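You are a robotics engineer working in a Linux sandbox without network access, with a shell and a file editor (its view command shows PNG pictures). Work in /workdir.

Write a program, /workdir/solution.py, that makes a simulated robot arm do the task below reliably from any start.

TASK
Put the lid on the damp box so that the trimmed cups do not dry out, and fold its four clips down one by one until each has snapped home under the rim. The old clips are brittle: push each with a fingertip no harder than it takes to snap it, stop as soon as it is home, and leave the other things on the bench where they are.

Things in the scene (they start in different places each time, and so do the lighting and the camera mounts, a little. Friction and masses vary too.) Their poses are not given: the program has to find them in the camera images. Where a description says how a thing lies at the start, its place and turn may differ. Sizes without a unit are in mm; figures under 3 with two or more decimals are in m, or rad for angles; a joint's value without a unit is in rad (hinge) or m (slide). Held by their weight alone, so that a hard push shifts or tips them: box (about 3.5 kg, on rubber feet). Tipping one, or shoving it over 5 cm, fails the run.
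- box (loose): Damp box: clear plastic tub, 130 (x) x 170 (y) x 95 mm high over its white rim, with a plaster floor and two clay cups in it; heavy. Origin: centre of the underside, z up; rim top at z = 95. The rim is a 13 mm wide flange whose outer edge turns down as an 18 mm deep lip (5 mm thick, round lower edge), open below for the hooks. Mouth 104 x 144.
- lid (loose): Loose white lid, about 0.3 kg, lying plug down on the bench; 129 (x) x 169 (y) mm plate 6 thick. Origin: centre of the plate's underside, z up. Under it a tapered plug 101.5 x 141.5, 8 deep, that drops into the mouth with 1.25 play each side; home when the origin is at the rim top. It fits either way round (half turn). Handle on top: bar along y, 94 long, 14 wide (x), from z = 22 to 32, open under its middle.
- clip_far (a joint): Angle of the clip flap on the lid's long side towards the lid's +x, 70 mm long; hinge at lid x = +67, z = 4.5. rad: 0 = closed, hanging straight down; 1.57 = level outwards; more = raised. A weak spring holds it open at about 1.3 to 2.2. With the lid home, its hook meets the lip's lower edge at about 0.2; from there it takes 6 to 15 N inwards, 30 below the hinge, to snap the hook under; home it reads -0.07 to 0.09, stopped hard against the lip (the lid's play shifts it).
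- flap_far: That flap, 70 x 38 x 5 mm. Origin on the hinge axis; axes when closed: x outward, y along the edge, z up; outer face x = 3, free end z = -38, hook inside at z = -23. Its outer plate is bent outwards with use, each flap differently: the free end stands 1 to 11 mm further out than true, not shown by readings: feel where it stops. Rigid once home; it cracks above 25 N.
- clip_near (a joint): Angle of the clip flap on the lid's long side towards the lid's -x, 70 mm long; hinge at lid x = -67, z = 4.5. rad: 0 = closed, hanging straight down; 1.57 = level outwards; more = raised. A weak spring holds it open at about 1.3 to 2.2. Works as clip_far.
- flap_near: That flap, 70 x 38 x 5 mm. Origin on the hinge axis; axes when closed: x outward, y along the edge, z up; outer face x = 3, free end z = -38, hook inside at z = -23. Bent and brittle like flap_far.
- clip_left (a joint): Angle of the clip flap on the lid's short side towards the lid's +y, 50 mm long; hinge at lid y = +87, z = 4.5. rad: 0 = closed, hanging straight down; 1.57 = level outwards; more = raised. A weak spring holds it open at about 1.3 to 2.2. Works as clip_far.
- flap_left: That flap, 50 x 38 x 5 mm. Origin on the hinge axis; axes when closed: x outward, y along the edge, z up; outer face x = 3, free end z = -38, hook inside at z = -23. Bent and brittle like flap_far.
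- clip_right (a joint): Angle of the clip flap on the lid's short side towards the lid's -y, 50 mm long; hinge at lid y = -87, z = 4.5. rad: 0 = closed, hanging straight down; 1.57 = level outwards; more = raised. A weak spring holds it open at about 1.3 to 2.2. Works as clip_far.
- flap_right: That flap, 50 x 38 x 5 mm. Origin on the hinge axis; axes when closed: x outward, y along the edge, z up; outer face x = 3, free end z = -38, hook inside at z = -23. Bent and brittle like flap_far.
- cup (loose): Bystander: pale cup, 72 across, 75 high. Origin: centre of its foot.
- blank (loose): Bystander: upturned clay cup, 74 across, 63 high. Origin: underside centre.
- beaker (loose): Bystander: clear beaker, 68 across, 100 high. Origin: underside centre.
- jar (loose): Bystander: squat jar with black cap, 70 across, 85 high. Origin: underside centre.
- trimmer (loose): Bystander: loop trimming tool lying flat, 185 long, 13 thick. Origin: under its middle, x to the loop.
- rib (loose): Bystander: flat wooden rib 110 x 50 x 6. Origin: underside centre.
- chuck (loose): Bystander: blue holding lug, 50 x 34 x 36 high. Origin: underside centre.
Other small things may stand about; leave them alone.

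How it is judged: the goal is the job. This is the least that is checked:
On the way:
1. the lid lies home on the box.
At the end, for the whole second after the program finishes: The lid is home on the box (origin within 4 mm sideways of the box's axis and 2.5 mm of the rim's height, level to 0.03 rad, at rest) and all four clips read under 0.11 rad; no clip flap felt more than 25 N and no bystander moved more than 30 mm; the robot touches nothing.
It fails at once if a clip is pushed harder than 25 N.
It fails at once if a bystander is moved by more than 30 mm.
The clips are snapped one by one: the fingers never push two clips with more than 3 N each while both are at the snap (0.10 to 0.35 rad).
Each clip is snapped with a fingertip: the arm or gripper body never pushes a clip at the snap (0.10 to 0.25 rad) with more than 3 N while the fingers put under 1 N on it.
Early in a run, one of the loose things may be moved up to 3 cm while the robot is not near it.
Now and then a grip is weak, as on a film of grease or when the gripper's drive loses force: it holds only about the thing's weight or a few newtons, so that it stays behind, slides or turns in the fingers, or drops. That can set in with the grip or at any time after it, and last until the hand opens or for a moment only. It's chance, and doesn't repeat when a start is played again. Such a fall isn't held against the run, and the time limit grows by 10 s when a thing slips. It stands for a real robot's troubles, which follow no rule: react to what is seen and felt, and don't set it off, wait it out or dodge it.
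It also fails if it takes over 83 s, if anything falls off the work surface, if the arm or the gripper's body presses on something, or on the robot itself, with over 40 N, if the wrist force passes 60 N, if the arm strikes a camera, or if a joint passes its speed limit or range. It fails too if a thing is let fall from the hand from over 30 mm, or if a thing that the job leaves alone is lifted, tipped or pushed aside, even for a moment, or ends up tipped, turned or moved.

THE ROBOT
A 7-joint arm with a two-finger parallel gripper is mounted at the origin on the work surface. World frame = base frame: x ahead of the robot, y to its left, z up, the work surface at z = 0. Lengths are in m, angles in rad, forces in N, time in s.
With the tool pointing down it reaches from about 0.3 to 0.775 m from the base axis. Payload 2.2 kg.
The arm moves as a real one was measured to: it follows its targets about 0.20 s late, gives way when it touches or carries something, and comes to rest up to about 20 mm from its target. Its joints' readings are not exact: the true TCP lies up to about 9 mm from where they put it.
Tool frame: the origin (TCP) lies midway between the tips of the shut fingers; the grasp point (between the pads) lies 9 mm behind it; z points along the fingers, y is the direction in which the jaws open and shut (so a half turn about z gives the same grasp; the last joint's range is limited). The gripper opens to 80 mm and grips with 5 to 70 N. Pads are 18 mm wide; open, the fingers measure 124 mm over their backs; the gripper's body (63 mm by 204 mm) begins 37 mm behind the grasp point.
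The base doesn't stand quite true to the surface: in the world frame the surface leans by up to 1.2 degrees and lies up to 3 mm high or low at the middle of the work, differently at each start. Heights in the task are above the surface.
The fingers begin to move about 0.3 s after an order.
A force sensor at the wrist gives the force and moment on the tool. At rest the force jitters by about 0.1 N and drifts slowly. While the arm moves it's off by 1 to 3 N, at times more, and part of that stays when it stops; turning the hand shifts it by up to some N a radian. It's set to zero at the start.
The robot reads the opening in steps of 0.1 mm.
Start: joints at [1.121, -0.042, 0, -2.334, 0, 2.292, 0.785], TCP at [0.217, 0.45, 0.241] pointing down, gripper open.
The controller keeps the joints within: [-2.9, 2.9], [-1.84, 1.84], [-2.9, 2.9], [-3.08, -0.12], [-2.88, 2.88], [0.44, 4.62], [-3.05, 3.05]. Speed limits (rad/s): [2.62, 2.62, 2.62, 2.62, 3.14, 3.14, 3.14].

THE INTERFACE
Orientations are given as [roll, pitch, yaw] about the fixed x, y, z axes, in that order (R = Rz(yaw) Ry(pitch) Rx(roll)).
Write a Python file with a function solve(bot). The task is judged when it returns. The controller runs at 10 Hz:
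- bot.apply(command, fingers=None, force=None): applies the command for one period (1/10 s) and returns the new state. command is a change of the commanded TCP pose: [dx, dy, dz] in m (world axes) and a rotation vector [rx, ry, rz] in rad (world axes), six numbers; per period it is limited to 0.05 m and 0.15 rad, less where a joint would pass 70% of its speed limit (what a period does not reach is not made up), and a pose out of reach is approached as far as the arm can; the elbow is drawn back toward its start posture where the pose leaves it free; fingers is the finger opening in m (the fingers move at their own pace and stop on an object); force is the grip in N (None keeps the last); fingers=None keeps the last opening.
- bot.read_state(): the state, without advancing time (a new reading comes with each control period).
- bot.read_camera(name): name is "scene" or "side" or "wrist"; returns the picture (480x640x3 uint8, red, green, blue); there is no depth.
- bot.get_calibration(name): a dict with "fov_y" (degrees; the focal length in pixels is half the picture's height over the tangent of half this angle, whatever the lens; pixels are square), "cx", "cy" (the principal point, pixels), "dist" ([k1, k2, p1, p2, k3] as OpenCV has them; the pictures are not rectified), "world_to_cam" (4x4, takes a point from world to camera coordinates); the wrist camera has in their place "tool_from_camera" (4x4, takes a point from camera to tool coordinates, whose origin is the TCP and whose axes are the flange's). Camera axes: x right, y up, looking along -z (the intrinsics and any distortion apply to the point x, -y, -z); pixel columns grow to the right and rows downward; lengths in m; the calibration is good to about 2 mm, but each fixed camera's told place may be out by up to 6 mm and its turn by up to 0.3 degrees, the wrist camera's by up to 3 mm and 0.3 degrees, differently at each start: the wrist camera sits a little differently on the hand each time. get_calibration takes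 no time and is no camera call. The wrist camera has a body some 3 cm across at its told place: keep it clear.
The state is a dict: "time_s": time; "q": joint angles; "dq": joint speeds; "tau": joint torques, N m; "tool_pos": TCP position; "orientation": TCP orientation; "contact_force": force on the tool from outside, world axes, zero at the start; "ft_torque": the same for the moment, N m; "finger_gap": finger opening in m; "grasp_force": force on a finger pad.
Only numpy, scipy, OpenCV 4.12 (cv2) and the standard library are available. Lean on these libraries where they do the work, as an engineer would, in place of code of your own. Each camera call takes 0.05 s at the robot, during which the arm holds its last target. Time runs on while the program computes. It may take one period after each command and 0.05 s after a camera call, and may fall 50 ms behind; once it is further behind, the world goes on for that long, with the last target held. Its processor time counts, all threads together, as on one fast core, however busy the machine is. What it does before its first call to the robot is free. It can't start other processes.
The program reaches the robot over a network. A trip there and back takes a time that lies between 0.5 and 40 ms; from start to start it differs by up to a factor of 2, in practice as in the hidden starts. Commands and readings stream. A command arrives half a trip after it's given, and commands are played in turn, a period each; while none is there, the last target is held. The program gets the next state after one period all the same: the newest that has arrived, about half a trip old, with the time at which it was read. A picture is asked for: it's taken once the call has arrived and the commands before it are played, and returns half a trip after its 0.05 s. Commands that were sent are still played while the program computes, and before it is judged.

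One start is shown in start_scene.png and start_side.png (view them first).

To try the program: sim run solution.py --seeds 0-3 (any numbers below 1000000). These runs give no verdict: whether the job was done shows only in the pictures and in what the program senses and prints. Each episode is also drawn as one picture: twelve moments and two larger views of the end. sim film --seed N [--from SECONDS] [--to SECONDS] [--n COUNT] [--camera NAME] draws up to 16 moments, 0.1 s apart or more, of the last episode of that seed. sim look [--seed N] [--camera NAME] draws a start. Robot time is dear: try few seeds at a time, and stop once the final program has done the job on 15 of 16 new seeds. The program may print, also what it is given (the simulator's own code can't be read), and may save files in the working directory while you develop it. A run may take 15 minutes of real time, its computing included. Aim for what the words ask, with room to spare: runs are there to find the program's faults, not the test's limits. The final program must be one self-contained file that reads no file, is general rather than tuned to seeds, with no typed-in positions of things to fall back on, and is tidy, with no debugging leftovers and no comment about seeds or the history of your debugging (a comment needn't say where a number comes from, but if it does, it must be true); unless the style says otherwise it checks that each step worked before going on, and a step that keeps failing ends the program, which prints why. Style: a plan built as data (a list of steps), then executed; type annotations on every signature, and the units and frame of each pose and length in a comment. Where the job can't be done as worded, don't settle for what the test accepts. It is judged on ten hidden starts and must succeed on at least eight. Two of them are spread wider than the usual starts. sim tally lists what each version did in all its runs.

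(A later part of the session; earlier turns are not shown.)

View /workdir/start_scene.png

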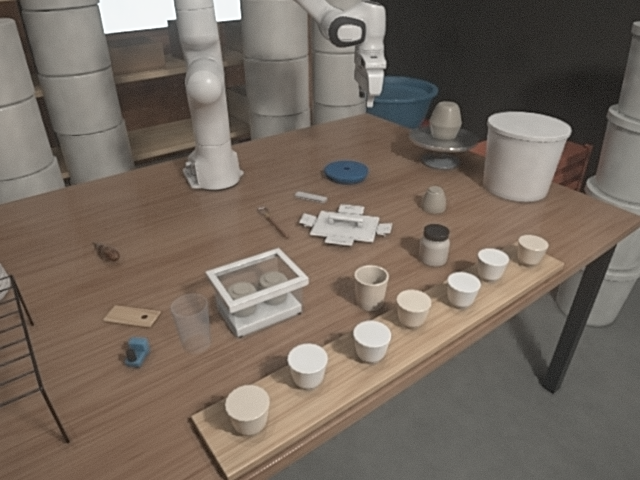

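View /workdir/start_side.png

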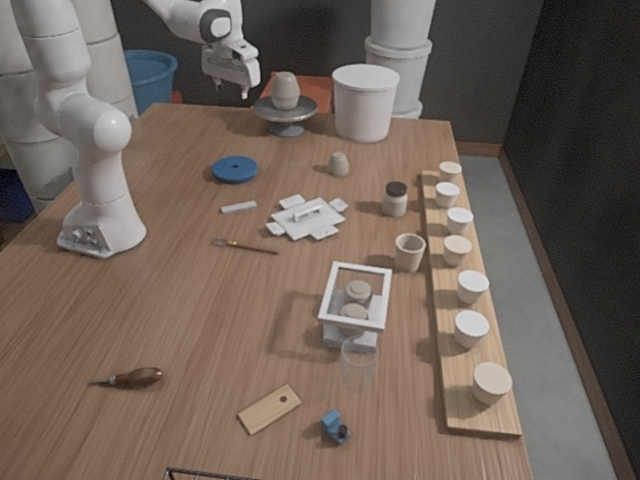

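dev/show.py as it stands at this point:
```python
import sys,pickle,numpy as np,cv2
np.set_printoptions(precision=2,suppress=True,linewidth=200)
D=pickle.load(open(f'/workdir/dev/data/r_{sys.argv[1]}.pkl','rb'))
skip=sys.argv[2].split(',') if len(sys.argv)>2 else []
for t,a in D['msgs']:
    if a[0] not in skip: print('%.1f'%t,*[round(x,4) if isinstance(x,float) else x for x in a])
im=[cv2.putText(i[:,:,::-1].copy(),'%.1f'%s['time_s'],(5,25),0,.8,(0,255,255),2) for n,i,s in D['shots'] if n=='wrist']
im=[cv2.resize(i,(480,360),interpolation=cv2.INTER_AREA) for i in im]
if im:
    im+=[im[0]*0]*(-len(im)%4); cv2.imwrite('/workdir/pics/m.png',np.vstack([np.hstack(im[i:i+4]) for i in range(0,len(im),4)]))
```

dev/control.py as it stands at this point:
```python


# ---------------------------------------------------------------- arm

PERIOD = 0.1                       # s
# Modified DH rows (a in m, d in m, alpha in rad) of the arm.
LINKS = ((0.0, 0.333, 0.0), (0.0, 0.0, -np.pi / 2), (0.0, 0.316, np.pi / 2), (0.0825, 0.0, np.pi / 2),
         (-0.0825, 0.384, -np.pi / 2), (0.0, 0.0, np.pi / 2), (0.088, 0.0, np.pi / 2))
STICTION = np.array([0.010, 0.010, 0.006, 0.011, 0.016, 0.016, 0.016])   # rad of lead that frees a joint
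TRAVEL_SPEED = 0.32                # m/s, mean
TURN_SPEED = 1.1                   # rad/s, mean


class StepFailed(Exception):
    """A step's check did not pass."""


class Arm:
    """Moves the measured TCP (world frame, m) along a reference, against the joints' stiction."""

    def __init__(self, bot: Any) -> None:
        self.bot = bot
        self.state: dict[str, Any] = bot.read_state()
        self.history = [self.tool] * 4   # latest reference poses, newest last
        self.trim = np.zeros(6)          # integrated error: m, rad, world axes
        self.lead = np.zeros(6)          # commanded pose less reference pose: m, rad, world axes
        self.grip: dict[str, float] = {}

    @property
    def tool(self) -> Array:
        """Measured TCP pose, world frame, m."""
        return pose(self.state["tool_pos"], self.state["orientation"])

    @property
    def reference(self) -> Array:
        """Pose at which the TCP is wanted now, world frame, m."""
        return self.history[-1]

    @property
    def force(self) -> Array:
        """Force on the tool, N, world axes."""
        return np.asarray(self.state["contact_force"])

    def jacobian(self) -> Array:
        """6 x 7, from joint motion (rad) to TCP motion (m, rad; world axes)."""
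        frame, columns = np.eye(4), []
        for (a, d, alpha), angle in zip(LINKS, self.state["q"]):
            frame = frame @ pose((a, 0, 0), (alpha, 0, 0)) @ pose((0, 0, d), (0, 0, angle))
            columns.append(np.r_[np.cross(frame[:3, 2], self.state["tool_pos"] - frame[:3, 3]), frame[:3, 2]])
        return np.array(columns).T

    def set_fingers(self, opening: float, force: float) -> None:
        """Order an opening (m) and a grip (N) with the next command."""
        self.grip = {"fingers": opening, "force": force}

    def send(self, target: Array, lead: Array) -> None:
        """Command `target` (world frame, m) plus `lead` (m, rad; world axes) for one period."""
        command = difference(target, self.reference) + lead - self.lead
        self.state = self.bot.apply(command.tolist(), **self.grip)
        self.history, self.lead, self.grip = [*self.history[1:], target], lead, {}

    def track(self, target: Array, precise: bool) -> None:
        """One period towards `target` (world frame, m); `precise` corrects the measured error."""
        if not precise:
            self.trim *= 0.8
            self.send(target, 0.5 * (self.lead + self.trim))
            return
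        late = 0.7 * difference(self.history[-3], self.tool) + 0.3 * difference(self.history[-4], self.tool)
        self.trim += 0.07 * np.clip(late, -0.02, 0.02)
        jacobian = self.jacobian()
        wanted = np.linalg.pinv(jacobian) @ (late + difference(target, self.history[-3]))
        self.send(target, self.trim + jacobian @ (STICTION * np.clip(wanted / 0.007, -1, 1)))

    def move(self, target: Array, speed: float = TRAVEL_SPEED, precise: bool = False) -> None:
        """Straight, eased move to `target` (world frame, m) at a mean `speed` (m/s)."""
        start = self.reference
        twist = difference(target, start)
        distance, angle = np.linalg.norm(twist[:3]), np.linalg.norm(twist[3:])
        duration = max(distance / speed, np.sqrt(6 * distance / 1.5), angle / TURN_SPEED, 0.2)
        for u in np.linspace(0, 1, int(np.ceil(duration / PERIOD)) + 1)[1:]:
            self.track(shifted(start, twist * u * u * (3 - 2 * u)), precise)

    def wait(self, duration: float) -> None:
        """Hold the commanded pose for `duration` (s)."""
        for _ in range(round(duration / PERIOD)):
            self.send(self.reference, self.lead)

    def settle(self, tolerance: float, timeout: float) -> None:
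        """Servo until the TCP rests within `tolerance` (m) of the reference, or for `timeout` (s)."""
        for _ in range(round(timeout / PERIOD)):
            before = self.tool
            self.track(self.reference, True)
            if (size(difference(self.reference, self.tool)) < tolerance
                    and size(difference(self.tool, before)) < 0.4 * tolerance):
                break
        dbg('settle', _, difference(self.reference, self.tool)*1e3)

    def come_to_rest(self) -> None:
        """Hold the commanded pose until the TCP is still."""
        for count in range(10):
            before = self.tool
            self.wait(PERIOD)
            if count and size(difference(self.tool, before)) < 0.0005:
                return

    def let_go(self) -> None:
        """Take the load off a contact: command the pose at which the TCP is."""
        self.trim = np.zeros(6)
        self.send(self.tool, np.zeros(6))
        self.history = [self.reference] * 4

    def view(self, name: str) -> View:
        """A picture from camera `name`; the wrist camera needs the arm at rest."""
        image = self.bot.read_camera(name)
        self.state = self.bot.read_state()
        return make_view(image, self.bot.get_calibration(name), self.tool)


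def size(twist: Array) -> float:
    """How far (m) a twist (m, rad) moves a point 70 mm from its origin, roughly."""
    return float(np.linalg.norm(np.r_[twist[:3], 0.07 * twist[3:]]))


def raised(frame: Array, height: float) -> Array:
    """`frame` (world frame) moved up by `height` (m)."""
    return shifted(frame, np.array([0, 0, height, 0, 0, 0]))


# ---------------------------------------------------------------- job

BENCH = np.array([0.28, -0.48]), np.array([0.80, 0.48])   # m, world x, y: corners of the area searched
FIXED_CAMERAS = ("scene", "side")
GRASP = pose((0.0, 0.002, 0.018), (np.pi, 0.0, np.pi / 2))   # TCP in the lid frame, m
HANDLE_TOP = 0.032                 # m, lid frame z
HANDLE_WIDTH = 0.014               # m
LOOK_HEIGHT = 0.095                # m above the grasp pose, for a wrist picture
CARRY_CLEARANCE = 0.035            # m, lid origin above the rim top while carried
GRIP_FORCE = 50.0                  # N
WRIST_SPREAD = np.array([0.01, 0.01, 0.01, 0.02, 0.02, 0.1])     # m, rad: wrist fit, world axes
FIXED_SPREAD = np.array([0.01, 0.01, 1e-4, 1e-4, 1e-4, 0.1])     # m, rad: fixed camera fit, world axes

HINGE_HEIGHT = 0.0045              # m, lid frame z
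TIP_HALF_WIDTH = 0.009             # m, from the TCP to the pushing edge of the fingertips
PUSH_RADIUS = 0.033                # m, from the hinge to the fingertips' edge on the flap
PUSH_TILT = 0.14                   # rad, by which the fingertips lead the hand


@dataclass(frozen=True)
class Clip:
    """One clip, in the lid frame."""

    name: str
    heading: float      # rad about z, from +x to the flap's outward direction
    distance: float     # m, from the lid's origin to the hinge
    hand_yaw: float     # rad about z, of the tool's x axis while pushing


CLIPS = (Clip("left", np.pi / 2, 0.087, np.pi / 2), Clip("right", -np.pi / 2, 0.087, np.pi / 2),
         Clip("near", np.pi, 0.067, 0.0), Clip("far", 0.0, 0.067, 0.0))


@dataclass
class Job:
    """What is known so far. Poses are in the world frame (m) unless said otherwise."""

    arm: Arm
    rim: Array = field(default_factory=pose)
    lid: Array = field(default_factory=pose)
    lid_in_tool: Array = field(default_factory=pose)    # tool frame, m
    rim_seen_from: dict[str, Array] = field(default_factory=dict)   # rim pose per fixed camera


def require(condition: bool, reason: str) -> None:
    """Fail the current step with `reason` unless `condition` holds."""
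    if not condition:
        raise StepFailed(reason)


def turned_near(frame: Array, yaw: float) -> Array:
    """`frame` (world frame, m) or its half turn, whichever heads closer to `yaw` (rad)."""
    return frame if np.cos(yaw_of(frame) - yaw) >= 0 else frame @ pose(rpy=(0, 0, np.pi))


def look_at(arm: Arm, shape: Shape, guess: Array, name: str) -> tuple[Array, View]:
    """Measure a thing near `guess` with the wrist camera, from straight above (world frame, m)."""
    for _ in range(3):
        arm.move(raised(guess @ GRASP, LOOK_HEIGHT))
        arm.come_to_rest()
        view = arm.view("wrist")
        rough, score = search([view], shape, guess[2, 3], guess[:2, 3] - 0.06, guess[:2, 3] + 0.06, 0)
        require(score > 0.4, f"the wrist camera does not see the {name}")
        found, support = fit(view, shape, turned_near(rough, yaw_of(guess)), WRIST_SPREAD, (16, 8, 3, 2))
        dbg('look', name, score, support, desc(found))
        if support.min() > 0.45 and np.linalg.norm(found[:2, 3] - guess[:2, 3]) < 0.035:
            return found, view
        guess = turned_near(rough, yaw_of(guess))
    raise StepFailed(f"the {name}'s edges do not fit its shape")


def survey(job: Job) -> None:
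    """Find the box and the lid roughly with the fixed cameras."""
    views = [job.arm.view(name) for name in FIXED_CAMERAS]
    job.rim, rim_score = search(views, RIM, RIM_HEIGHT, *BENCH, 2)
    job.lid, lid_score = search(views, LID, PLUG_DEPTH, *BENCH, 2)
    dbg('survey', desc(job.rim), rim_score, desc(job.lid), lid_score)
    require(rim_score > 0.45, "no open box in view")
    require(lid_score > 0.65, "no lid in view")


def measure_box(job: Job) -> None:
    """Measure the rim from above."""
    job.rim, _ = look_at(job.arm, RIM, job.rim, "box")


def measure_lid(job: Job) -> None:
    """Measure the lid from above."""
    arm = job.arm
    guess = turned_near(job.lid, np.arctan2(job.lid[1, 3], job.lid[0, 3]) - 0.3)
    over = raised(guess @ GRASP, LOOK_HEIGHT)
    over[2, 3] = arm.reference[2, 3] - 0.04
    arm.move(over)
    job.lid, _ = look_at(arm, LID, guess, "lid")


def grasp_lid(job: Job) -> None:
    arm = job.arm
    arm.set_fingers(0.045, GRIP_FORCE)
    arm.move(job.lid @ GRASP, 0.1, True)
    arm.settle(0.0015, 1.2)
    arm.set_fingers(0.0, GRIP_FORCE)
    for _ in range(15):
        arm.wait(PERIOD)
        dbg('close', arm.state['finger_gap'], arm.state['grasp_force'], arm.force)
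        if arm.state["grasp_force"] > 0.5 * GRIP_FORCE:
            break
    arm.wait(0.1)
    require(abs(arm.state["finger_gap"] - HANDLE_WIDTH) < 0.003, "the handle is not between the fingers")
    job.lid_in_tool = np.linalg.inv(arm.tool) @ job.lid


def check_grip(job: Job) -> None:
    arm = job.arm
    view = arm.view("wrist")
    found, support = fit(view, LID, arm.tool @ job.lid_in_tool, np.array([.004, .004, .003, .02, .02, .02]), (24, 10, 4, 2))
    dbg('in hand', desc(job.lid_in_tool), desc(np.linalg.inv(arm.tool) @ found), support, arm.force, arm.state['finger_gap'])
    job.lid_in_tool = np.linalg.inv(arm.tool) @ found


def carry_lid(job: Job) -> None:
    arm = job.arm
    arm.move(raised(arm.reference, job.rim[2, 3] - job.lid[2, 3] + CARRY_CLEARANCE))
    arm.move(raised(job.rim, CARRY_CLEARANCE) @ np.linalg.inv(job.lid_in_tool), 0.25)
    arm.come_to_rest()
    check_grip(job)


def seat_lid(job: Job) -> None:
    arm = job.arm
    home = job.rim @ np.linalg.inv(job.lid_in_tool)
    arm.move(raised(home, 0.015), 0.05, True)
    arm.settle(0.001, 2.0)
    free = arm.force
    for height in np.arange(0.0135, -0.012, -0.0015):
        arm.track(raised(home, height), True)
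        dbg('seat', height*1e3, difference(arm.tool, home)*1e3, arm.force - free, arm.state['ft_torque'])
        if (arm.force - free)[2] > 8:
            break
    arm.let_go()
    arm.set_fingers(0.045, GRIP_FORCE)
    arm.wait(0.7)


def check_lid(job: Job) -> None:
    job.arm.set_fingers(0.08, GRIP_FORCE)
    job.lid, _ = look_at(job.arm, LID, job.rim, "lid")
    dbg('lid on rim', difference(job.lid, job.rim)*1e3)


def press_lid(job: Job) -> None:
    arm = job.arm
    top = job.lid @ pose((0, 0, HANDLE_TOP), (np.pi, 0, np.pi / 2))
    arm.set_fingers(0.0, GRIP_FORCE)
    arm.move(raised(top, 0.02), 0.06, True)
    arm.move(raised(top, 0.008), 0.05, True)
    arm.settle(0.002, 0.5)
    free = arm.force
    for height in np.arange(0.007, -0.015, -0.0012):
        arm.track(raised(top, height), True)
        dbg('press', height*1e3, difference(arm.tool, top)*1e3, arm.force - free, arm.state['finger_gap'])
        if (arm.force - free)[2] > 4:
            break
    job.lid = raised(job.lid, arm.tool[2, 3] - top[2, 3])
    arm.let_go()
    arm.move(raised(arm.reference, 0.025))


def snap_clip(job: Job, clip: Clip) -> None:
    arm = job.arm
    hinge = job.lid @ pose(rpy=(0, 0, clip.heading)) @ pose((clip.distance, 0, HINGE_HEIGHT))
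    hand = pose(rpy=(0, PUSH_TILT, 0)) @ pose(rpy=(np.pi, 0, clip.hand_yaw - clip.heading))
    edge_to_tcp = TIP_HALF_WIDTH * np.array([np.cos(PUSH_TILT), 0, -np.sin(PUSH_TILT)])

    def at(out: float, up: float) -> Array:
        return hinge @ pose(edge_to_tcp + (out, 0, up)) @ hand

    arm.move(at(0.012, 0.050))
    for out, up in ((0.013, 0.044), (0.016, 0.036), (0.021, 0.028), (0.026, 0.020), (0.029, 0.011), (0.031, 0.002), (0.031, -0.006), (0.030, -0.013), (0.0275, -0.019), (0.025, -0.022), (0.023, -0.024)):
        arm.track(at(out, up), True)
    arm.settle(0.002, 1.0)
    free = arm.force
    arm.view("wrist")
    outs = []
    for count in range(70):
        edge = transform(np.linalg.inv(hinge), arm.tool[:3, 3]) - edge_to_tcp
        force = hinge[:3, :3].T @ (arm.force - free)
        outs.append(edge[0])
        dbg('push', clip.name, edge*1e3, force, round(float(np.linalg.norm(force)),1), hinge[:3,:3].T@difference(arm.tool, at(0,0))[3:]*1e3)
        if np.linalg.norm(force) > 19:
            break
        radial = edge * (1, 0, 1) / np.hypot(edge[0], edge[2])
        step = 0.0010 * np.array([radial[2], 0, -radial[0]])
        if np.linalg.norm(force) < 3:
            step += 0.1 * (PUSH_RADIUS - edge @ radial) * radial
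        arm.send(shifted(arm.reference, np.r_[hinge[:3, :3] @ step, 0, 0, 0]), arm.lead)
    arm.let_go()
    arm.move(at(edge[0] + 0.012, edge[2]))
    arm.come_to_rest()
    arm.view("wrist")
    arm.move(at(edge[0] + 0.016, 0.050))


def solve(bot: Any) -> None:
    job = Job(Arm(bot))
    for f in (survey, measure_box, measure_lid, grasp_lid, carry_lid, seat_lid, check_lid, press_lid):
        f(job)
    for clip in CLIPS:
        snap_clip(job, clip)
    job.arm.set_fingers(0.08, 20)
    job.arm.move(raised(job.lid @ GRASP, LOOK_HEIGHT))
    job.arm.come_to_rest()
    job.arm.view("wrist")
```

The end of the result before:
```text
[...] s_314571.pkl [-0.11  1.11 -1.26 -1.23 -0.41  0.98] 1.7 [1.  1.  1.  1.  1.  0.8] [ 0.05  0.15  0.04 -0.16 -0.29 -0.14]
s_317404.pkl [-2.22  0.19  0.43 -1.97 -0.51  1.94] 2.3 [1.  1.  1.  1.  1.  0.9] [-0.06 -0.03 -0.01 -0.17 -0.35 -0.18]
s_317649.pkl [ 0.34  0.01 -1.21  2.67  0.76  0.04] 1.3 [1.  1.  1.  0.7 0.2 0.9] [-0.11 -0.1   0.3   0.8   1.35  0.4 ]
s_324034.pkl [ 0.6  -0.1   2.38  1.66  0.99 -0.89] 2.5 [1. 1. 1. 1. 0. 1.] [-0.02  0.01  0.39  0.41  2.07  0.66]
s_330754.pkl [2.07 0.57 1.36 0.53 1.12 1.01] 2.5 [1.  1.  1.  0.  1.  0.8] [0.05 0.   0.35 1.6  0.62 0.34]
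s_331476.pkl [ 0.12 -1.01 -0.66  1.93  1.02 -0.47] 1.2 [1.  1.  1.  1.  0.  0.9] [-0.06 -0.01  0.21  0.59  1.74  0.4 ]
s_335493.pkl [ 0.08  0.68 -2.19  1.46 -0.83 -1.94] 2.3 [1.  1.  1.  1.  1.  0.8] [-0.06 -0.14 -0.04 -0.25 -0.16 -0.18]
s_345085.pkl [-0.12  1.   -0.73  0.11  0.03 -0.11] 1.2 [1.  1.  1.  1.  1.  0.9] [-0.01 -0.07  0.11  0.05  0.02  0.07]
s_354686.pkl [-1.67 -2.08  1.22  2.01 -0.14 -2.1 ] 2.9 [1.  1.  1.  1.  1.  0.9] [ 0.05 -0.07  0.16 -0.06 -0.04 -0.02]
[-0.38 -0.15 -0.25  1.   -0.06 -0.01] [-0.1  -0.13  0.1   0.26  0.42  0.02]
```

```bash
cd /workdir; python3 - <<'E'
s=open('dev/control.py').read()
s=s.replace("""        wanted = np.linalg.pinv(jacobian) @ (late + difference(target, self.history[-3]))
        self.send(target, self.trim + jacobian @ (STICTION * np.clip(wanted / 0.007, -1, 1)))""","""        wanted = np.linalg.pinv(jacobian) @ (late + difference(target, self.history[-2]))
        self.send(target, self.trim + jacobian @ np.clip(JOINT_GAIN * wanted, -STICTION, STICTION))""")
s=s.replace("TRAVEL_SPEED =","JOINT_GAIN = np.array([0.5, 1.4, 0.5, 1.4, 1.5, 1.5, 1.0])               # rad of lead per rad of error\nTRAVEL_SPEED =",1)
s=s.replace("self.grip: dict[str, float] = {}","self.grip: dict[str, float] = {}\n        self.mount = np.eye(4)           # correction to the wrist camera's told place: tool frame, m")
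s=s.replace("get_calibration(name), self.tool)","get_calibration(name), self.tool @ self.mount)")
s=s.replace("fit(view, shape,","fit(view, shape.outline,").replace("fit(view, LID,","fit(view, LID.outline,")
s=s.replace("def survey(",'''def calibrate_wrist(job: Job) -> None:
    """Find from the open fingers' pads how far the wrist camera sits from its told place."""
    arm = job.arm
    pads, support = fit(arm.view("wrist"), PADS, arm.tool, np.full(6, 0.003), (20, 8, 4))
    offset = transform(np.linalg.inv(arm.tool), pads[:3, 3])
    dbg('pads', offset*1e3, support)
    arm.mount = pose(-offset)


def survey(''')
s=s.replace("for f in (survey,","for f in (calibrate_wrist, survey,")
s=s.replace("PUSH_RADIUS = 0.033","PUSH_RADIUS = 0.031").replace("PUSH_TILT = 0.14 ","PUSH_TILT = 0.12 ")
s=s.replace("job.lid = raised(job.lid, arm.tool[2, 3] - top[2, 3])","dbg('touch', (arm.tool[2, 3] - top[2, 3])*1e3)")
a=s.index("    arm.move(at(0.012, 0.050))"); b=s.index("def solve")
s=s[:a]+'''    arm.move(at(0.008, 0.050))
    arm.wait(0.1)
    for out, up in ((0.008, 0.046), (0.010, 0.039), (0.014, 0.031), (0.018, 0.022), (0.021, 0.013), (0.023, 0.004), (0.024, -0.004), (0.025, -0.010), (0.025, -0.014), (0.025, -0.017), (0.025, -0.018)):
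        arm.track(at(out, up), True)
        dbg('fold', (transform(np.linalg.inv(hinge), arm.tool[:3, 3]) - edge_to_tcp)*1e3, hinge[:3, :3].T @ arm.force)
    arm.settle(0.003, 0.6)
    free = arm.force
    onset = None
    path = []
    for count in range(70):
        edge = transform(np.linalg.inv(hinge), arm.tool[:3, 3]) - edge_to_tcp
        force = hinge[:3, :3].T @ (arm.force - free)
        radial = edge * (1, 0, 1) / np.hypot(edge[0], edge[2])
        tangent = np.array([radial[2], 0, -radial[0]])
        path.append(PUSH_RADIUS * np.arctan2(edge[0], -edge[2]))
        dbg('push', clip.name, edge*1e3, force, 'F %.1f T %.1f s %.2f' % (np.linalg.norm(force), -force @ tangent, path[-1]*1e3))
        if onset is None and -force @ tangent > 1.8:
            onset = path[-1]
        if np.linalg.norm(force) > 18.5 or (onset is not None and onset - path[-1] > 0.004 and path[-6] - path[-1] < 0.0006):
            break
        step = 0.0012 * tangent
        if onset is None:
            step += 0.08 * (PUSH_RADIUS - edge @ radial) * radial
        arm.send(shifted(arm.reference, np.r_[hinge[:3, :3] @ step, 0, 0, 0]), arm.lead)
    arm.let_go()
    arm.move(at(edge[0] + 0.018, edge[2] + 0.006))
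    arm.move(at(edge[0] + 0.018, 0.050))
    lid, _ = look_at(arm, LID, job.rim, "lid")
    dbg('lid on rim', difference(lid, job.rim)*1e3)


'''+s[b:]
s=s[:s.index("    job.arm.set_fingers(0.08, 20)")]
open('dev/control.py','w').write(s)
E
cat dev/vision.py dev/control.py dev/rec.py > dev/try.py; sim run dev/try.py --seeds 0 && python3 dev/show.py 324541 close,press
```

View /workdir/pics/m.png

```text
seed 0: ran (61.73 s, 1.13 s of it while the program computed)
  peaks (forces smoothed over 0.04 s; joint_speed as a share of its limit): {'wrist_N': 19.49, 'joint_speed': 0.6}
  printed:
    key 324541 t 60.2167
seed 0 drawn, picture: /workdir/pics/film_17_0.png
1 run
0.0 pads [-1.49  0.92 -1.01] [1.  1.  1.  1.  0.3 0.9]
0.0 survey [500. 190.  95.   0.   0. -15.] 0.6203 [ 475.  -140.     8.     0.     0.   -67.5] 0.884
2.2 look box 0.7403 [0.85 0.55 1.   0.61] [514.7 173.1 103.8   0.2  -0.  -16.1]
4.6 look lid 0.8122 [1.  1.  0.5 1. ] [ 494.4 -137.4   11.3    0.1    0.4  -65.7]
7.0 settle 11 [ 0.12 -0.25  1.71 -5.3  -4.46 -5.32]
10.6 in hand [  -2.    -0.1   16.1 -179.9    0.3   90.3] [  -1.3   -0.    16.1 -179.7    0.4   90.1] [0.52 0.29 1.   0.  ] [-0.33  0.3  -3.25] 0.0135
13.1 settle 19 [-0.06  0.36  1.57  5.33 -4.86  0.44]
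13.2 seat 13.5 [ 0.03 -0.27 13.41 -4.99  5.   -0.74] [ 0.21  0.01 -0.01] [-0.01 -0.02 -0.  ]
13.3 seat 12.0 [ 0.02 -0.23 13.38 -4.41  5.1  -1.17] [-0.04 -0.09  0.15] [-0.01 -0.03 -0.01]
13.4 seat 10.5 [-0.18 -0.29 12.84 -4.06  4.64 -1.08] [ 0.23 -0.2   0.46] [-0.01 -0.02 -0.  ]
13.5 seat 9.0 [-0.7  -0.54 11.19 -4.41  4.81 -0.55] [-0.63  0.02  0.12] [-0.01 -0.    0.01]
13.6 seat 7.5 [-1.02 -0.62  9.15 -4.73  5.06  0.  ] [-0.14 -0.25 -0.07] [-0.02 -0.01  0.01]
13.7 seat 6.0 [-0.92 -0.57  7.13 -4.43  4.84 -0.08] [ 0.02 -0.02  0.2 ] [-0.02 -0.01  0.  ]
13.8 seat 4.5 [-0.66 -0.39  5.48 -3.53  3.87 -0.47] [-0.28 -0.42  0.01] [-0.01 -0.02  0.  ]
13.9 seat 3.0 [-0.4  -0.3   4.47 -2.87  2.95 -0.83] [-0.23  0.18  0.5 ] [-0.01  0.02 -0.01]
14.0 seat 1.5 [-0.35 -0.19  4.24 -3.05  2.58 -0.69] [-0.62 -0.17  1.24] [-0.09  0.08 -0.02]
14.1 seat 0.0 [-0.44 -0.18  4.01 -3.58  2.76 -0.56] [-0.73  0.13  1.38] [-0.04  0.07 -0.02]
14.2 seat -1.5 [-0.41  0.2   3.11 -3.26  2.22 -0.12] [-0.46  0.22  1.72] [ 0.01  0.03 -0.02]
14.3 seat -3.0 [-0.48  0.64  1.79 -2.73  2.17  0.35] [-3.04 -0.65  6.06] [-0.2   0.54 -0.02]
14.4 seat -4.5 [-0.47  0.66  1.79 -2.34  2.23  0.13] [-3.32 -0.49  7.4 ] [-0.13  0.59 -0.01]
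14.5 seat -6.0 [-0.49  0.67  1.73 -2.22  2.22  0.28] [-3.75 -0.59  8.56] [-0.15  0.73 -0.01]
16.4 look lid 0.8825 [0.98 0.5  1.   1.  ] [514.8 172.3 107.   -3.   -0.2 -16.2]
16.4 lid on rim [  0.08  -0.83   3.17 -55.44  12.76  -0.97]
18.3 settle 3 [ 0.18 -0.3  -0.31 -6.52 -3.66 -4.35]
19.4 touch 0.6224
20.8 fold [ 5.16 10.44 49.92] [ 0.64  1.2  -0.22]
20.9 fold [ 6.79  7.97 46.56] [ 0.2   0.64 -0.19]
21.0 fold [ 5.6   4.57 42.05] [-0.68  0.16  0.04]
21.1 fold [ 5.93  2.73 36.33] [-0.83 -0.14 -0.3 ]
21.2 fold [ 9.82  2.14 30.27] [-0.29  0.3   0.04]
21.3 fold [16.21  2.02 23.42] [0.88 0.66 0.09]
21.4 fold [21.33  2.35 15.16] [ 0.31  0.82 -0.25]
21.5 fold [23.92  2.07  6.17] [ 0.14  0.81 -0.23]
21.6 fold [24.44  0.96 -2.32] [ 0.22  0.91 -0.38]
21.7 fold [23.9  -0.1  -9.38] [ 0.44  0.38 -0.23]
21.8 fold [ 22.83  -0.13 -15.14] [0.55 0.06 0.12]
22.3 settle 4 [-1.45 -0.79 -1.71 -1.12 -2.53 -3.53]
22.3 push left [ 26.07  -1.18 -16.24] [0. 0. 0.] F 0.0 T 0.0 s 31.43
22.4 push left [ 25.71  -1.47 -16.35] [ 0.1  -0.08  0.31] F 0.3 T 0.3 s 31.14
22.5 push left [ 25.02  -1.59 -16.93] [-0.19 -0.01  0.48] F 0.5 T 0.3 s 30.25
22.6 push left [ 24.13  -1.57 -17.91] [ 0.   -0.05  0.36] F 0.4 T 0.3 s 28.90
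22.7 push left [ 23.24  -1.43 -18.94] [-0.13 -0.17  0.17] F 0.3 T 0.0 s 27.49
22.8 push left [ 22.48  -1.33 -19.98] [-0.05 -0.22  0.02] F 0.2 T -0.0 s 26.17
22.9 push left [ 21.96  -1.41 -20.74] [ 0.42 -0.04  0.66] F 0.8 T 0.8 s 25.23
23.0 push left [ 21.49  -1.41 -21.32] [0.11 0.1  0.77] F 0.8 T 0.6 s 24.47
23.1 push left [ 20.87  -1.43 -22.02] [0.01 0.11 0.87] F 0.9 T 0.6 s 23.51
23.2 push left [ 20.33  -1.49 -22.66] [0.27 0.48 1.49] F 1.6 T 1.2 s 22.67
23.3 push left [ 20.19  -1.56 -23.01] [0.42 0.39 2.01] F 2.1 T 1.6 s 22.32
23.4 push left [ 20.05  -1.61 -23.34] [0.68 0.34 2.21] F 2.3 T 2.0 s 22.01
23.5 push left [ 19.81  -1.69 -23.73] [0.97 0.36 2.7 ] F 2.9 T 2.5 s 21.57
23.6 push left [ 19.55  -1.73 -24.15] [1.2  0.26 2.79] F 3.1 T 2.7 s 21.10
23.7 push left [ 19.19  -1.83 -24.63] [0.99 0.89 3.53] F 3.8 T 3.0 s 20.52
23.8 push left [ 18.77  -1.87 -25.16] [1.35 0.32 3.45] F 3.7 T 3.1 s 19.87
23.9 push left [ 18.17  -1.93 -25.81] [1.33 0.43 2.84] F 3.2 T 2.7 s 19.02
24.0 push left [ 17.09  -1.96 -26.78] [0.89 0.18 2.22] F 2.4 T 1.9 s 17.61
24.1 push left [ 15.7   -2.11 -28.02] [1.75 0.55 3.63] F 4.1 T 3.3 s 15.83
24.2 push left [ 15.92  -2.13 -28.21] [1.75 0.39 3.44] F 3.9 T 3.2 s 15.92
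24.3 push left [ 15.87  -2.23 -28.44] [2.33 0.35 4.01] F 4.6 T 4.0 s 15.78
24.4 push left [ 15.9   -2.32 -28.63] [2.15 0.62 4.38] F 4.9 T 4.0 s 15.71
24.5 push left [ 15.88  -2.4  -28.9 ] [2.71 0.75 4.62] F 5.4 T 4.6 s 15.57
24.6 push left [ 15.88  -2.49 -29.11] [3.07 0.77 5.4 ] F 6.3 T 5.3 s 15.48
27.1 look lid 0.7244 [1.  1.  1.  0.5] [514.4 172.5 106.7  -2.2  -1.8 -16.1]
27.1 lid on rim [ -0.28  -0.57   2.87 -49.2  -18.25   0.18]
28.2 fold [ 7.63  4.23 43.43] [ 0.97 -0.39 -0.66]
28.3 fold [ 7.74  3.15 43.15] [ 0.27 -0.59  0.03]
28.4 fold [ 6.41  1.93 42.48] [-0.46 -0.03  0.89]
28.5 fold [ 7.91  0.07 39.11] [ 0.01 -0.45  0.52]
28.6 fold [13.16 -2.77 32.43] [-0.39  0.27  0.56]
28.7 fold [20.   -5.01 22.13] [ 0.43 -0.46  0.63]
28.8 fold [25.08 -5.99 11.49] [ 0.39 -1.12 -0.17]
28.9 fold [26.38 -5.14  3.03] [ 0.93 -0.94 -0.22]
29.0 fold [25.06 -3.56 -2.46] [-0.45 -0.18  0.13]
29.1 fold [23.65 -2.55 -6.15] [ 0.15 -0.11  0.26]
29.2 fold [22.93 -2.02 -9.05] [ 0.18 -0.34  0.38]
29.8 settle 5 [ 1.98 -0.77 -2.4  -1.68 -2.32  2.37]
29.8 push right [ 24.94  -2.11 -15.58] [0. 0. 0.] F 0.0 T 0.0 s 31.38
29.9 push right [ 24.72  -2.16 -15.74] [-0.19  0.09 -0.12] F 0.2 T -0.2 s 31.12
30.0 push right [ 24.52  -2.19 -16.07] [-0.2   0.1   0.06] F 0.2 T -0.1 s 30.71
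30.1 push right [ 24.17  -2.24 -16.77] [0.17 0.43 0.13] F 0.5 T 0.2 s 29.89
30.2 push right [ 23.65  -2.22 -17.68] [0.01 0.51 0.3 ] F 0.6 T 0.2 s 28.80
30.3 push right [ 23.03  -2.2  -18.71] [0.   0.42 0.34] F 0.5 T 0.3 s 27.55
30.4 push right [ 22.32  -2.2  -19.74] [-0.2   0.53 -0.01] F 0.6 T -0.1 s 26.25
30.5 push right [ 21.59  -2.17 -20.71] [0.06 0.29 0.05] F 0.3 T 0.1 s 24.99
30.6 push right [ 20.89  -2.15 -21.67] [0.41 0.39 0.12] F 0.6 T 0.4 s 23.78
30.7 push right [ 20.2   -2.16 -22.58] [0.16 0.2  0.31] F 0.4 T 0.3 s 22.62
30.8 push right [ 19.48  -2.18 -23.48] [-0.21  0.14  0.38] F 0.5 T 0.1 s 21.47
30.9 push right [ 18.73  -2.16 -24.33] [0.17 0.12 0.55] F 0.6 T 0.5 s 20.34
31.0 push right [ 17.98  -2.16 -25.17] [ 0.45 -0.12  0.53] F 0.7 T 0.7 s 19.23
31.1 push right [ 17.16  -2.16 -25.97] [ 0.43 -0.    0.44] F 0.6 T 0.6 s 18.10
31.2 push right [ 16.3   -2.14 -26.71] [-0.05  0.17  0.37] F 0.4 T 0.1 s 16.99
31.3 push right [ 15.46  -2.11 -27.41] [-0.06  0.27  0.01] F 0.3 T -0.0 s 15.92
31.4 push right [ 14.53  -2.09 -28.05] [0.31 0.18 0.12] F 0.4 T 0.3 s 14.81
31.5 push right [ 13.59  -2.07 -28.67] [0.18 0.13 0.48] F 0.5 T 0.4 s 13.73
31.6 push right [ 13.14  -1.94 -29.01] [ 1.8  -0.7   1.94] F 2.7 T 2.4 s 13.18
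31.7 push right [ 13.09  -1.94 -29.  ] [ 1.87 -0.67  1.9 ] F 2.8 T 2.5 s 13.14
31.8 push right [ 12.99  -1.95 -29.02] [ 2.46 -0.51  2.3 ] F 3.4 T 3.2 s 13.05
31.9 push right [ 12.87  -1.94 -29.12] [ 2.9  -0.64  2.72] F 4.0 T 3.8 s 12.91
32.0 push right [ 12.76  -1.94 -29.2 ] [ 3.59 -0.93  3.04] F 4.8 T 4.5 s 12.77
32.1 push right [ 12.66  -1.93 -29.25] [ 3.94 -0.89  3.59] F 5.4 T 5.0 s 12.66
32.2 push right [ 12.56  -1.92 -29.31] [ 4.67 -1.21  3.95] F 6.2 T 5.8 s 12.56
32.3 push right [ 12.46  -1.92 -29.37] [ 5.17 -1.42  4.14] F 6.8 T 6.4 s 12.44
32.4 push right [ 12.37  -1.9  -29.4 ] [ 5.71 -1.56  4.74] F 7.6 T 7.1 s 12.35
32.5 push right [ 12.28  -1.9  -29.46] [ 6.19 -1.61  5.32] F 8.3 T 7.8 s 12.25
32.6 push right [ 12.22  -1.88 -29.5 ] [ 6.79 -1.7   5.61] F 9.0 T 8.4 s 12.17
32.7 push right [ 12.12  -1.87 -29.55] [ 7.43 -1.86  5.93] F 9.7 T 9.1 s 12.07
32.8 push right [ 12.03  -1.86 -29.58] [ 7.9  -2.06  6.71] F 10.6 T 9.8 s 11.97
32.9 push right [ 11.95  -1.83 -29.62] [ 8.56 -2.28  6.83] F 11.2 T 10.5 s 11.89
33.0 push right [ 11.89  -1.84 -29.67] [ 9.01 -2.64  7.37] F 11.9 T 11.1 s 11.81
33.1 push right [ 11.79  -1.85 -29.71] [ 9.54 -2.55  7.79] F 12.6 T 11.7 s 11.71
33.2 push right [ 11.76  -1.83 -29.77] [10.09 -2.77  8.15] F 13.3 T 12.4 s 11.67
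33.3 push right [ 11.65  -1.81 -29.79] [10.57 -2.76  8.51] F 13.8 T 12.9 s 11.56
33.4 push right [ 11.58  -1.81 -29.83] [11.08 -3.16  9.07] F 14.7 T 13.6 s 11.48
33.5 push right [ 11.51  -1.8  -29.85] [11.76 -3.27  9.33] F 15.4 T 14.3 s 11.41
33.6 push right [ 11.46  -1.79 -29.89] [12.1  -3.43  9.76] F 15.9 T 14.8 s 11.35
33.7 push right [ 11.4   -1.79 -29.92] [12.87 -3.59 10.23] F 16.8 T 15.7 s 11.29
33.8 push right [ 11.33  -1.8  -29.95] [13.4  -3.76 10.62] F 17.5 T 16.3 s 11.21
33.9 push right [ 11.3   -1.8  -29.99] [14.11 -4.09 10.95] F 18.3 T 17.1 s 11.17
34.0 push right [ 11.26  -1.76 -30.  ] [14.81 -4.29 11.34] F 19.1 T 17.8 s 11.13
36.5 look lid 0.7101 [1.  1.  1.  0.5] [514.4 172.4 106.4  -2.1  -2.1 -16.1]
36.5 lid on rim [ -0.31  -0.74   2.58 -49.91 -24.17   0.37]
38.4 fold [ 7.85 -3.11 44.89] [-1.95  1.51  0.29]
38.5 fold [ 6.93 -2.64 44.8 ] [-2.04  0.76  0.41]
38.6 fold [ 6.5  -0.92 42.95] [-2.2   1.13  0.42]
38.7 fold [ 9.54  1.33 38.5 ] [-2.82  1.32  0.53]
38.8 fold [15.58  2.6  31.01] [-2.75  1.46  0.6 ]
38.9 fold [22.23  2.92 20.95] [-1.4   1.84  0.16]
39.0 fold [26.73  3.17 10.87] [-1.66  0.58 -0.06]
39.1 fold [27.44  2.84  2.86] [-1.77  0.65 -0.04]
39.2 fold [25.71  2.13 -2.34] [-1.29  1.31  0.09]
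39.3 fold [24.49  1.79 -6.1 ] [-1.79  1.79  0.29]
39.4 fold [24.15  1.3  -9.13] [-2.18  1.33  0.44]
39.8 settle 3 [ 2.03  0.32 -2.09  0.81 -3.22 -5.63]
39.8 push near [ 26.85   0.98 -15.95] [0. 0. 0.] F 0.0 T 0.0 s 32.08
39.9 push near [ 26.65   0.98 -15.97] [ 0.09 -0.08  0.2 ] F 0.2 T 0.2 s 31.95
40.0 push near [ 26.41   1.07 -16.09] [ 0.11 -0.27 -0.04] F 0.3 T 0.0 s 31.73
40.1 push near [ 26.     1.16 -16.56] [ 0.25 -0.07 -0.1 ] F 0.3 T 0.0 s 31.11
40.2 push near [ 25.5    1.17 -17.34] [-0.11 -0.48 -0.2 ] F 0.5 T -0.2 s 30.18
40.3 push near [ 24.88   1.12 -18.31] [ 0.11 -0.45  0.28] F 0.5 T 0.3 s 29.03
40.4 push near [ 24.13   1.08 -19.27] [-0.03 -0.32  0.12] F 0.3 T 0.1 s 27.80
40.5 push near [ 23.38   1.05 -20.22] [-0.11 -0.08  0.45] F 0.5 T 0.3 s 26.59
40.6 push near [ 22.6    1.01 -21.12] [-0.09 -0.3   0.07] F 0.3 T -0.0 s 25.40
40.7 push near [ 21.84   1.04 -22.02] [-0.36  0.11  0.44] F 0.6 T 0.1 s 24.22
40.8 push near [ 21.09   1.04 -22.93] [-0.01 -0.12  0.15] F 0.2 T 0.1 s 23.06
40.9 push near [ 20.33   1.03 -23.77] [ 0.33 -0.27  0.47] F 0.6 T 0.6 s 21.93
41.0 push near [ 19.56   1.04 -24.64] [ 0.2   0.05 -0.02] F 0.2 T 0.1 s 20.80
41.1 push near [ 18.71   1.03 -25.42] [ 0.2  -0.03  0.41] F 0.5 T 0.4 s 19.67
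41.2 push near [ 17.85   0.99 -26.18] [-0.02 -0.02  0.13] F 0.1 T 0.1 s 18.55
41.3 push near [ 16.93   1.   -26.91] [-0.18 -0.01  0.08] F 0.2 T -0.1 s 17.41
41.4 push near [ 16.02   0.98 -27.6 ] [-0.14  0.04  0.15] F 0.2 T -0.0 s 16.31
41.5 push near [ 15.05   0.93 -28.22] [ 0.07 -0.59  0.09] F 0.6 T 0.1 s 15.19
41.6 push near [ 14.26   0.85 -28.76] [1.36 0.19 1.82] F 2.3 T 2.0 s 14.27
41.7 push near [ 14.14   0.77 -28.82] [2.34 0.44 2.22] F 3.3 T 3.1 s 14.14
41.8 push near [ 14.06   0.83 -28.84] [2.47 0.39 2.26] F 3.4 T 3.2 s 14.06
41.9 push near [ 13.93   0.79 -28.88] [3.34 0.61 2.81] F 4.4 T 4.2 s 13.93
42.0 push near [ 13.77   0.77 -29.02] [3.61 0.79 3.36] F 5.0 T 4.7 s 13.73
42.1 push near [ 13.64   0.76 -29.08] [4.13 0.99 3.82] F 5.7 T 5.4 s 13.60
42.2 push near [ 13.54   0.76 -29.14] [4.86 1.22 4.41] F 6.7 T 6.3 s 13.49
42.3 push near [ 13.44   0.75 -29.21] [5.23 1.15 4.61] F 7.1 T 6.7 s 13.36
42.4 push near [ 13.31   0.69 -29.3 ] [6.4  1.62 5.5 ] F 8.6 T 8.1 s 13.22
42.5 push near [ 13.19   0.72 -29.34] [6.52 1.69 5.87] F 8.9 T 8.4 s 13.09
42.6 push near [ 13.12   0.7  -29.4 ] [7.43 1.8  6.64] F 10.1 T 9.5 s 13.01
42.7 push near [ 13.01   0.7  -29.44] [8.02 2.12 7.18] F 11.0 T 10.2 s 12.89
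42.8 push near [ 12.85   0.68 -29.57] [8.54 1.93 7.67] F 11.6 T 10.9 s 12.71
42.9 push near [ 12.77   0.64 -29.6 ] [9.34 2.32 8.24] F 12.7 T 11.8 s 12.62
43.0 push near [ 12.71   0.65 -29.63] [9.8  2.46 8.82] F 13.4 T 12.5 s 12.56
43.1 push near [ 12.64   0.63 -29.68] [10.61  2.75  9.27] F 14.4 T 13.4 s 12.48
43.2 push near [ 12.58   0.64 -29.73] [11.4   2.81  9.81] F 15.3 T 14.3 s 12.41
43.3 push near [ 12.36   0.57 -29.84] [11.76  2.86 10.11] F 15.8 T 14.7 s 12.18
43.4 push near [ 12.28   0.55 -29.95] [12.76  3.04 10.88] F 17.0 T 15.9 s 12.06
43.5 push near [ 12.23   0.56 -29.94] [13.02  3.28 11.34] F 17.6 T 16.3 s 12.02
43.6 push near [ 12.15   0.55 -29.97] [13.9   3.66 11.77] F 18.6 T 17.3 s 11.94
46.7 look lid 0.6662 [1.   0.98 1.   0.62] [514.2 172.7 106.6  -2.2  -1.9 -16.2]
46.7 lid on rim [ -0.47  -0.4    2.75 -49.71 -19.39  -1.23]
48.6 fold [ 3.02 -3.29 47.54] [ 2.22 -1.59 -0.25]
48.7 fold [ 3.05 -2.44 46.26] [ 1.96 -1.64  0.14]
48.8 fold [ 3.34 -2.05 43.13] [ 1.39 -1.19 -0.19]
48.9 fold [ 5.11 -3.   37.77] [ 1.94 -1.65 -0.37]
49.0 fold [ 8.78 -4.13 31.24] [ 2.26 -1.77  0.25]
49.1 fold [14.35 -3.69 23.9 ] [ 2.66 -1.81 -0.09]
49.2 fold [18.8  -2.37 15.43] [ 1.98 -0.91  0.13]
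49.3 fold [21.09 -0.69  6.28] [ 2.23 -0.91  0.41]
49.4 fold [22.21  0.91 -2.23] [ 2.07 -1.79 -0.38]
49.5 fold [22.76  1.76 -8.99] [ 1.96 -1.76 -0.37]
49.6 fold [ 22.64   1.68 -13.89] [ 2.17 -0.61  0.35]
50.1 settle 4 [-0.34 -1.31 -1.02 -1.29 -0.84 -1.49]
50.1 push far [ 24.97   1.3  -16.91] [0. 0. 0.] F 0.0 T 0.0 s 30.24
50.2 push far [ 24.87   1.35 -17.  ] [-0.01  0.22  0.37] F 0.4 T 0.3 s 30.11
50.3 push far [ 24.75   1.47 -17.12] [0.04 0.04 0.06] F 0.1 T 0.1 s 29.93
50.4 push far [ 24.54   1.55 -17.5 ] [0.14 0.05 0.48] F 0.5 T 0.5 s 29.49
50.5 push far [ 24.19   1.58 -18.26] [-0.17  0.28 -0.05] F 0.3 T -0.1 s 28.65
50.6 push far [ 23.76   1.62 -19.22] [-0.24  0.3   0.21] F 0.4 T 0.0 s 27.61
50.7 push far [ 23.27   1.62 -20.21] [-0.09  0.13  0.41] F 0.4 T 0.2 s 26.53
50.8 push far [ 22.81   1.67 -21.  ] [-0.24  0.18  0.43] F 0.5 T 0.2 s 25.63
50.9 push far [ 22.33   1.68 -21.7 ] [-0.08 -0.    0.6 ] F 0.6 T 0.4 s 24.79
51.0 push far [ 21.72   1.68 -22.52] [0.13 0.22 0.67] F 0.7 T 0.6 s 23.78
51.1 push far [ 21.02   1.73 -23.43] [-0.02 -0.12  0.23] F 0.3 T 0.1 s 22.67
51.2 push far [ 20.28   1.75 -24.39] [ 0.13 -0.06  0.68] F 0.7 T 0.5 s 21.50
51.3 push far [ 19.53   1.78 -25.32] [0.08 0.13 0.65] F 0.7 T 0.5 s 20.37
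51.4 push far [ 18.77   1.8  -26.29] [0.07 0.37 0.31] F 0.5 T 0.2 s 19.22
51.5 push far [ 18.01   1.8  -27.26] [0.21 0.42 0.55] F 0.7 T 0.5 s 18.10
51.6 push far [ 17.25   1.86 -28.16] [0.4  0.3  0.69] F 0.8 T 0.7 s 17.03
51.7 push far [ 16.44   1.89 -29.13] [0.26 0.14 0.46] F 0.5 T 0.5 s 15.93
51.8 push far [ 15.61   1.99 -30.05] [0.53 0.04 0.48] F 0.7 T 0.7 s 14.85
51.9 push far [ 14.75   2.13 -30.98] [-0.06  0.08  0.38] F 0.4 T 0.1 s 13.78
52.0 push far [ 14.36   2.26 -31.62] [ 0.94 -0.36  1.36] F 1.7 T 1.4 s 13.21
52.1 push far [ 14.4    2.32 -31.89] [ 0.72 -0.15  1.43] F 1.6 T 1.2 s 13.15
52.2 push far [ 14.38   2.43 -32.17] [ 0.97 -0.37  1.71] F 2.0 T 1.6 s 13.03
52.3 push far [ 14.33   2.52 -32.49] [ 1.44 -0.72  1.93] F 2.5 T 2.1 s 12.88
52.4 push far [ 14.31   2.63 -32.74] [ 1.7  -0.67  2.7 ] F 3.3 T 2.6 s 12.77
52.5 push far [ 14.22   2.65 -32.87] [ 2.17 -0.96  2.88] F 3.7 T 3.1 s 12.66
52.6 push far [ 14.09   2.67 -32.85] [ 2.6  -0.74  2.89] F 4.0 T 3.5 s 12.56
52.7 push far [ 13.98   2.67 -32.87] [ 3.16 -0.6   2.92] F 4.3 T 4.0 s 12.46
52.8 push far [ 13.86   2.66 -32.89] [ 3.5  -0.54  3.1 ] F 4.7 T 4.4 s 12.37
52.9 push far [ 13.77   2.67 -32.89] [ 4.1  -0.64  3.2 ] F 5.2 T 5.0 s 12.29
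53.0 push far [ 13.65   2.7  -32.92] [ 4.27 -0.32  3.42] F 5.5 T 5.3 s 12.18
53.1 push far [ 13.53   2.71 -32.96] [ 4.64 -0.3   3.73] F 6.0 T 5.7 s 12.07
53.2 push far [ 13.43   2.74 -32.98] [ 5.63 -0.36  4.06] F 7.0 T 6.7 s 11.99
53.3 push far [ 13.32   2.76 -33.  ] [ 5.84 -0.2   3.97] F 7.1 T 6.9 s 11.89
53.4 push far [ 13.17   2.78 -33.08] [ 6.18 -0.02  4.16] F 7.4 T 7.3 s 11.74
53.5 push far [ 13.07   2.79 -33.1 ] [ 6.78 -0.15  4.17] F 8.0 T 7.8 s 11.66
53.6 push far [ 12.95   2.84 -33.12] [ 7.1  -0.12  4.28] F 8.3 T 8.2 s 11.55
53.7 push far [ 12.89   2.81 -33.15] [ 7.41 -0.16  4.24] F 8.5 T 8.4 s 11.50
53.8 push far [ 12.72   2.86 -33.24] [ 7.85 -0.11  4.3 ] F 9.0 T 8.9 s 11.33
53.9 push far [ 12.61   2.9  -33.25] [ 8.6  -0.    4.58] F 9.7 T 9.7 s 11.24
54.0 push far [ 12.49   2.92 -33.34] [ 8.89 -0.1   4.61] F 10.0 T 9.9 s 11.11
54.1 push far [ 12.39   2.95 -33.37] [ 9.56 -0.06  4.77] F 10.7 T 10.6 s 11.02
54.2 push far [ 12.23   2.96 -33.45] [ 9.76 -0.18  5.03] F 11.0 T 10.9 s 10.87
54.3 push far [ 12.15   3.01 -33.46] [10.33 -0.01  5.26] F 11.6 T 11.5 s 10.80
54.4 push far [ 12.07   3.03 -33.48] [10.71  0.1   5.29] F 11.9 T 11.9 s 10.72
54.5 push far [ 11.93   3.05 -33.59] [11.4   0.22  5.32] F 12.6 T 12.5 s 10.58
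54.6 push far [ 11.85   3.13 -33.58] [11.75  0.35  5.29] F 12.9 T 12.8 s 10.52
54.7 push far [ 11.78   3.11 -33.61] [11.92  0.57  4.96] F 12.9 T 12.9 s 10.45
54.8 push far [ 11.66   3.15 -33.73] [12.66  0.28  5.58] F 13.8 T 13.8 s 10.31
54.9 push far [ 11.59   3.18 -33.72] [13.13  0.59  5.12] F 14.1 T 14.1 s 10.26
55.0 push far [ 11.51   3.19 -33.76] [13.48  0.35  5.39] F 14.5 T 14.5 s 10.19
55.1 push far [ 11.47   3.21 -33.76] [14.14  0.36  5.54] F 15.2 T 15.2 s 10.15
55.2 push far [ 11.41   3.21 -33.76] [14.69  0.55  5.52] F 15.7 T 15.7 s 10.11
55.3 push far [ 11.36   3.24 -33.76] [15.13  0.68  5.6 ] F 16.1 T 16.1 s 10.06
55.4 push far [ 11.3    3.25 -33.76] [15.64  0.65  5.8 ] F 16.7 T 16.7 s 10.01
55.5 push far [ 11.25   3.25 -33.78] [16.09  0.64  5.84] F 17.1 T 17.1 s 9.96
55.6 push far [ 11.19   3.27 -33.78] [16.7   0.97  5.62] F 17.6 T 17.6 s 9.92
55.7 push far [ 11.15   3.3  -33.78] [17.1   0.51  5.74] F 18.0 T 18.0 s 9.88
55.8 push far [ 11.06   3.31 -33.81] [17.56  0.69  5.92] F 18.5 T 18.5 s 9.80
58.8 look lid 0.6432 [0.07 0.19 0.06 0.03] [524.2 176.8  99.9   0.6  -0.1  19.8]
60.2 look lid 0.6622 [0.62 0.93 1.   0.5 ] [515.8 171.1 107.   -2.5   1.5 -15.8]
60.2 lid on rim [  1.08  -1.98   3.21 -38.01  38.09   5.76]
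```

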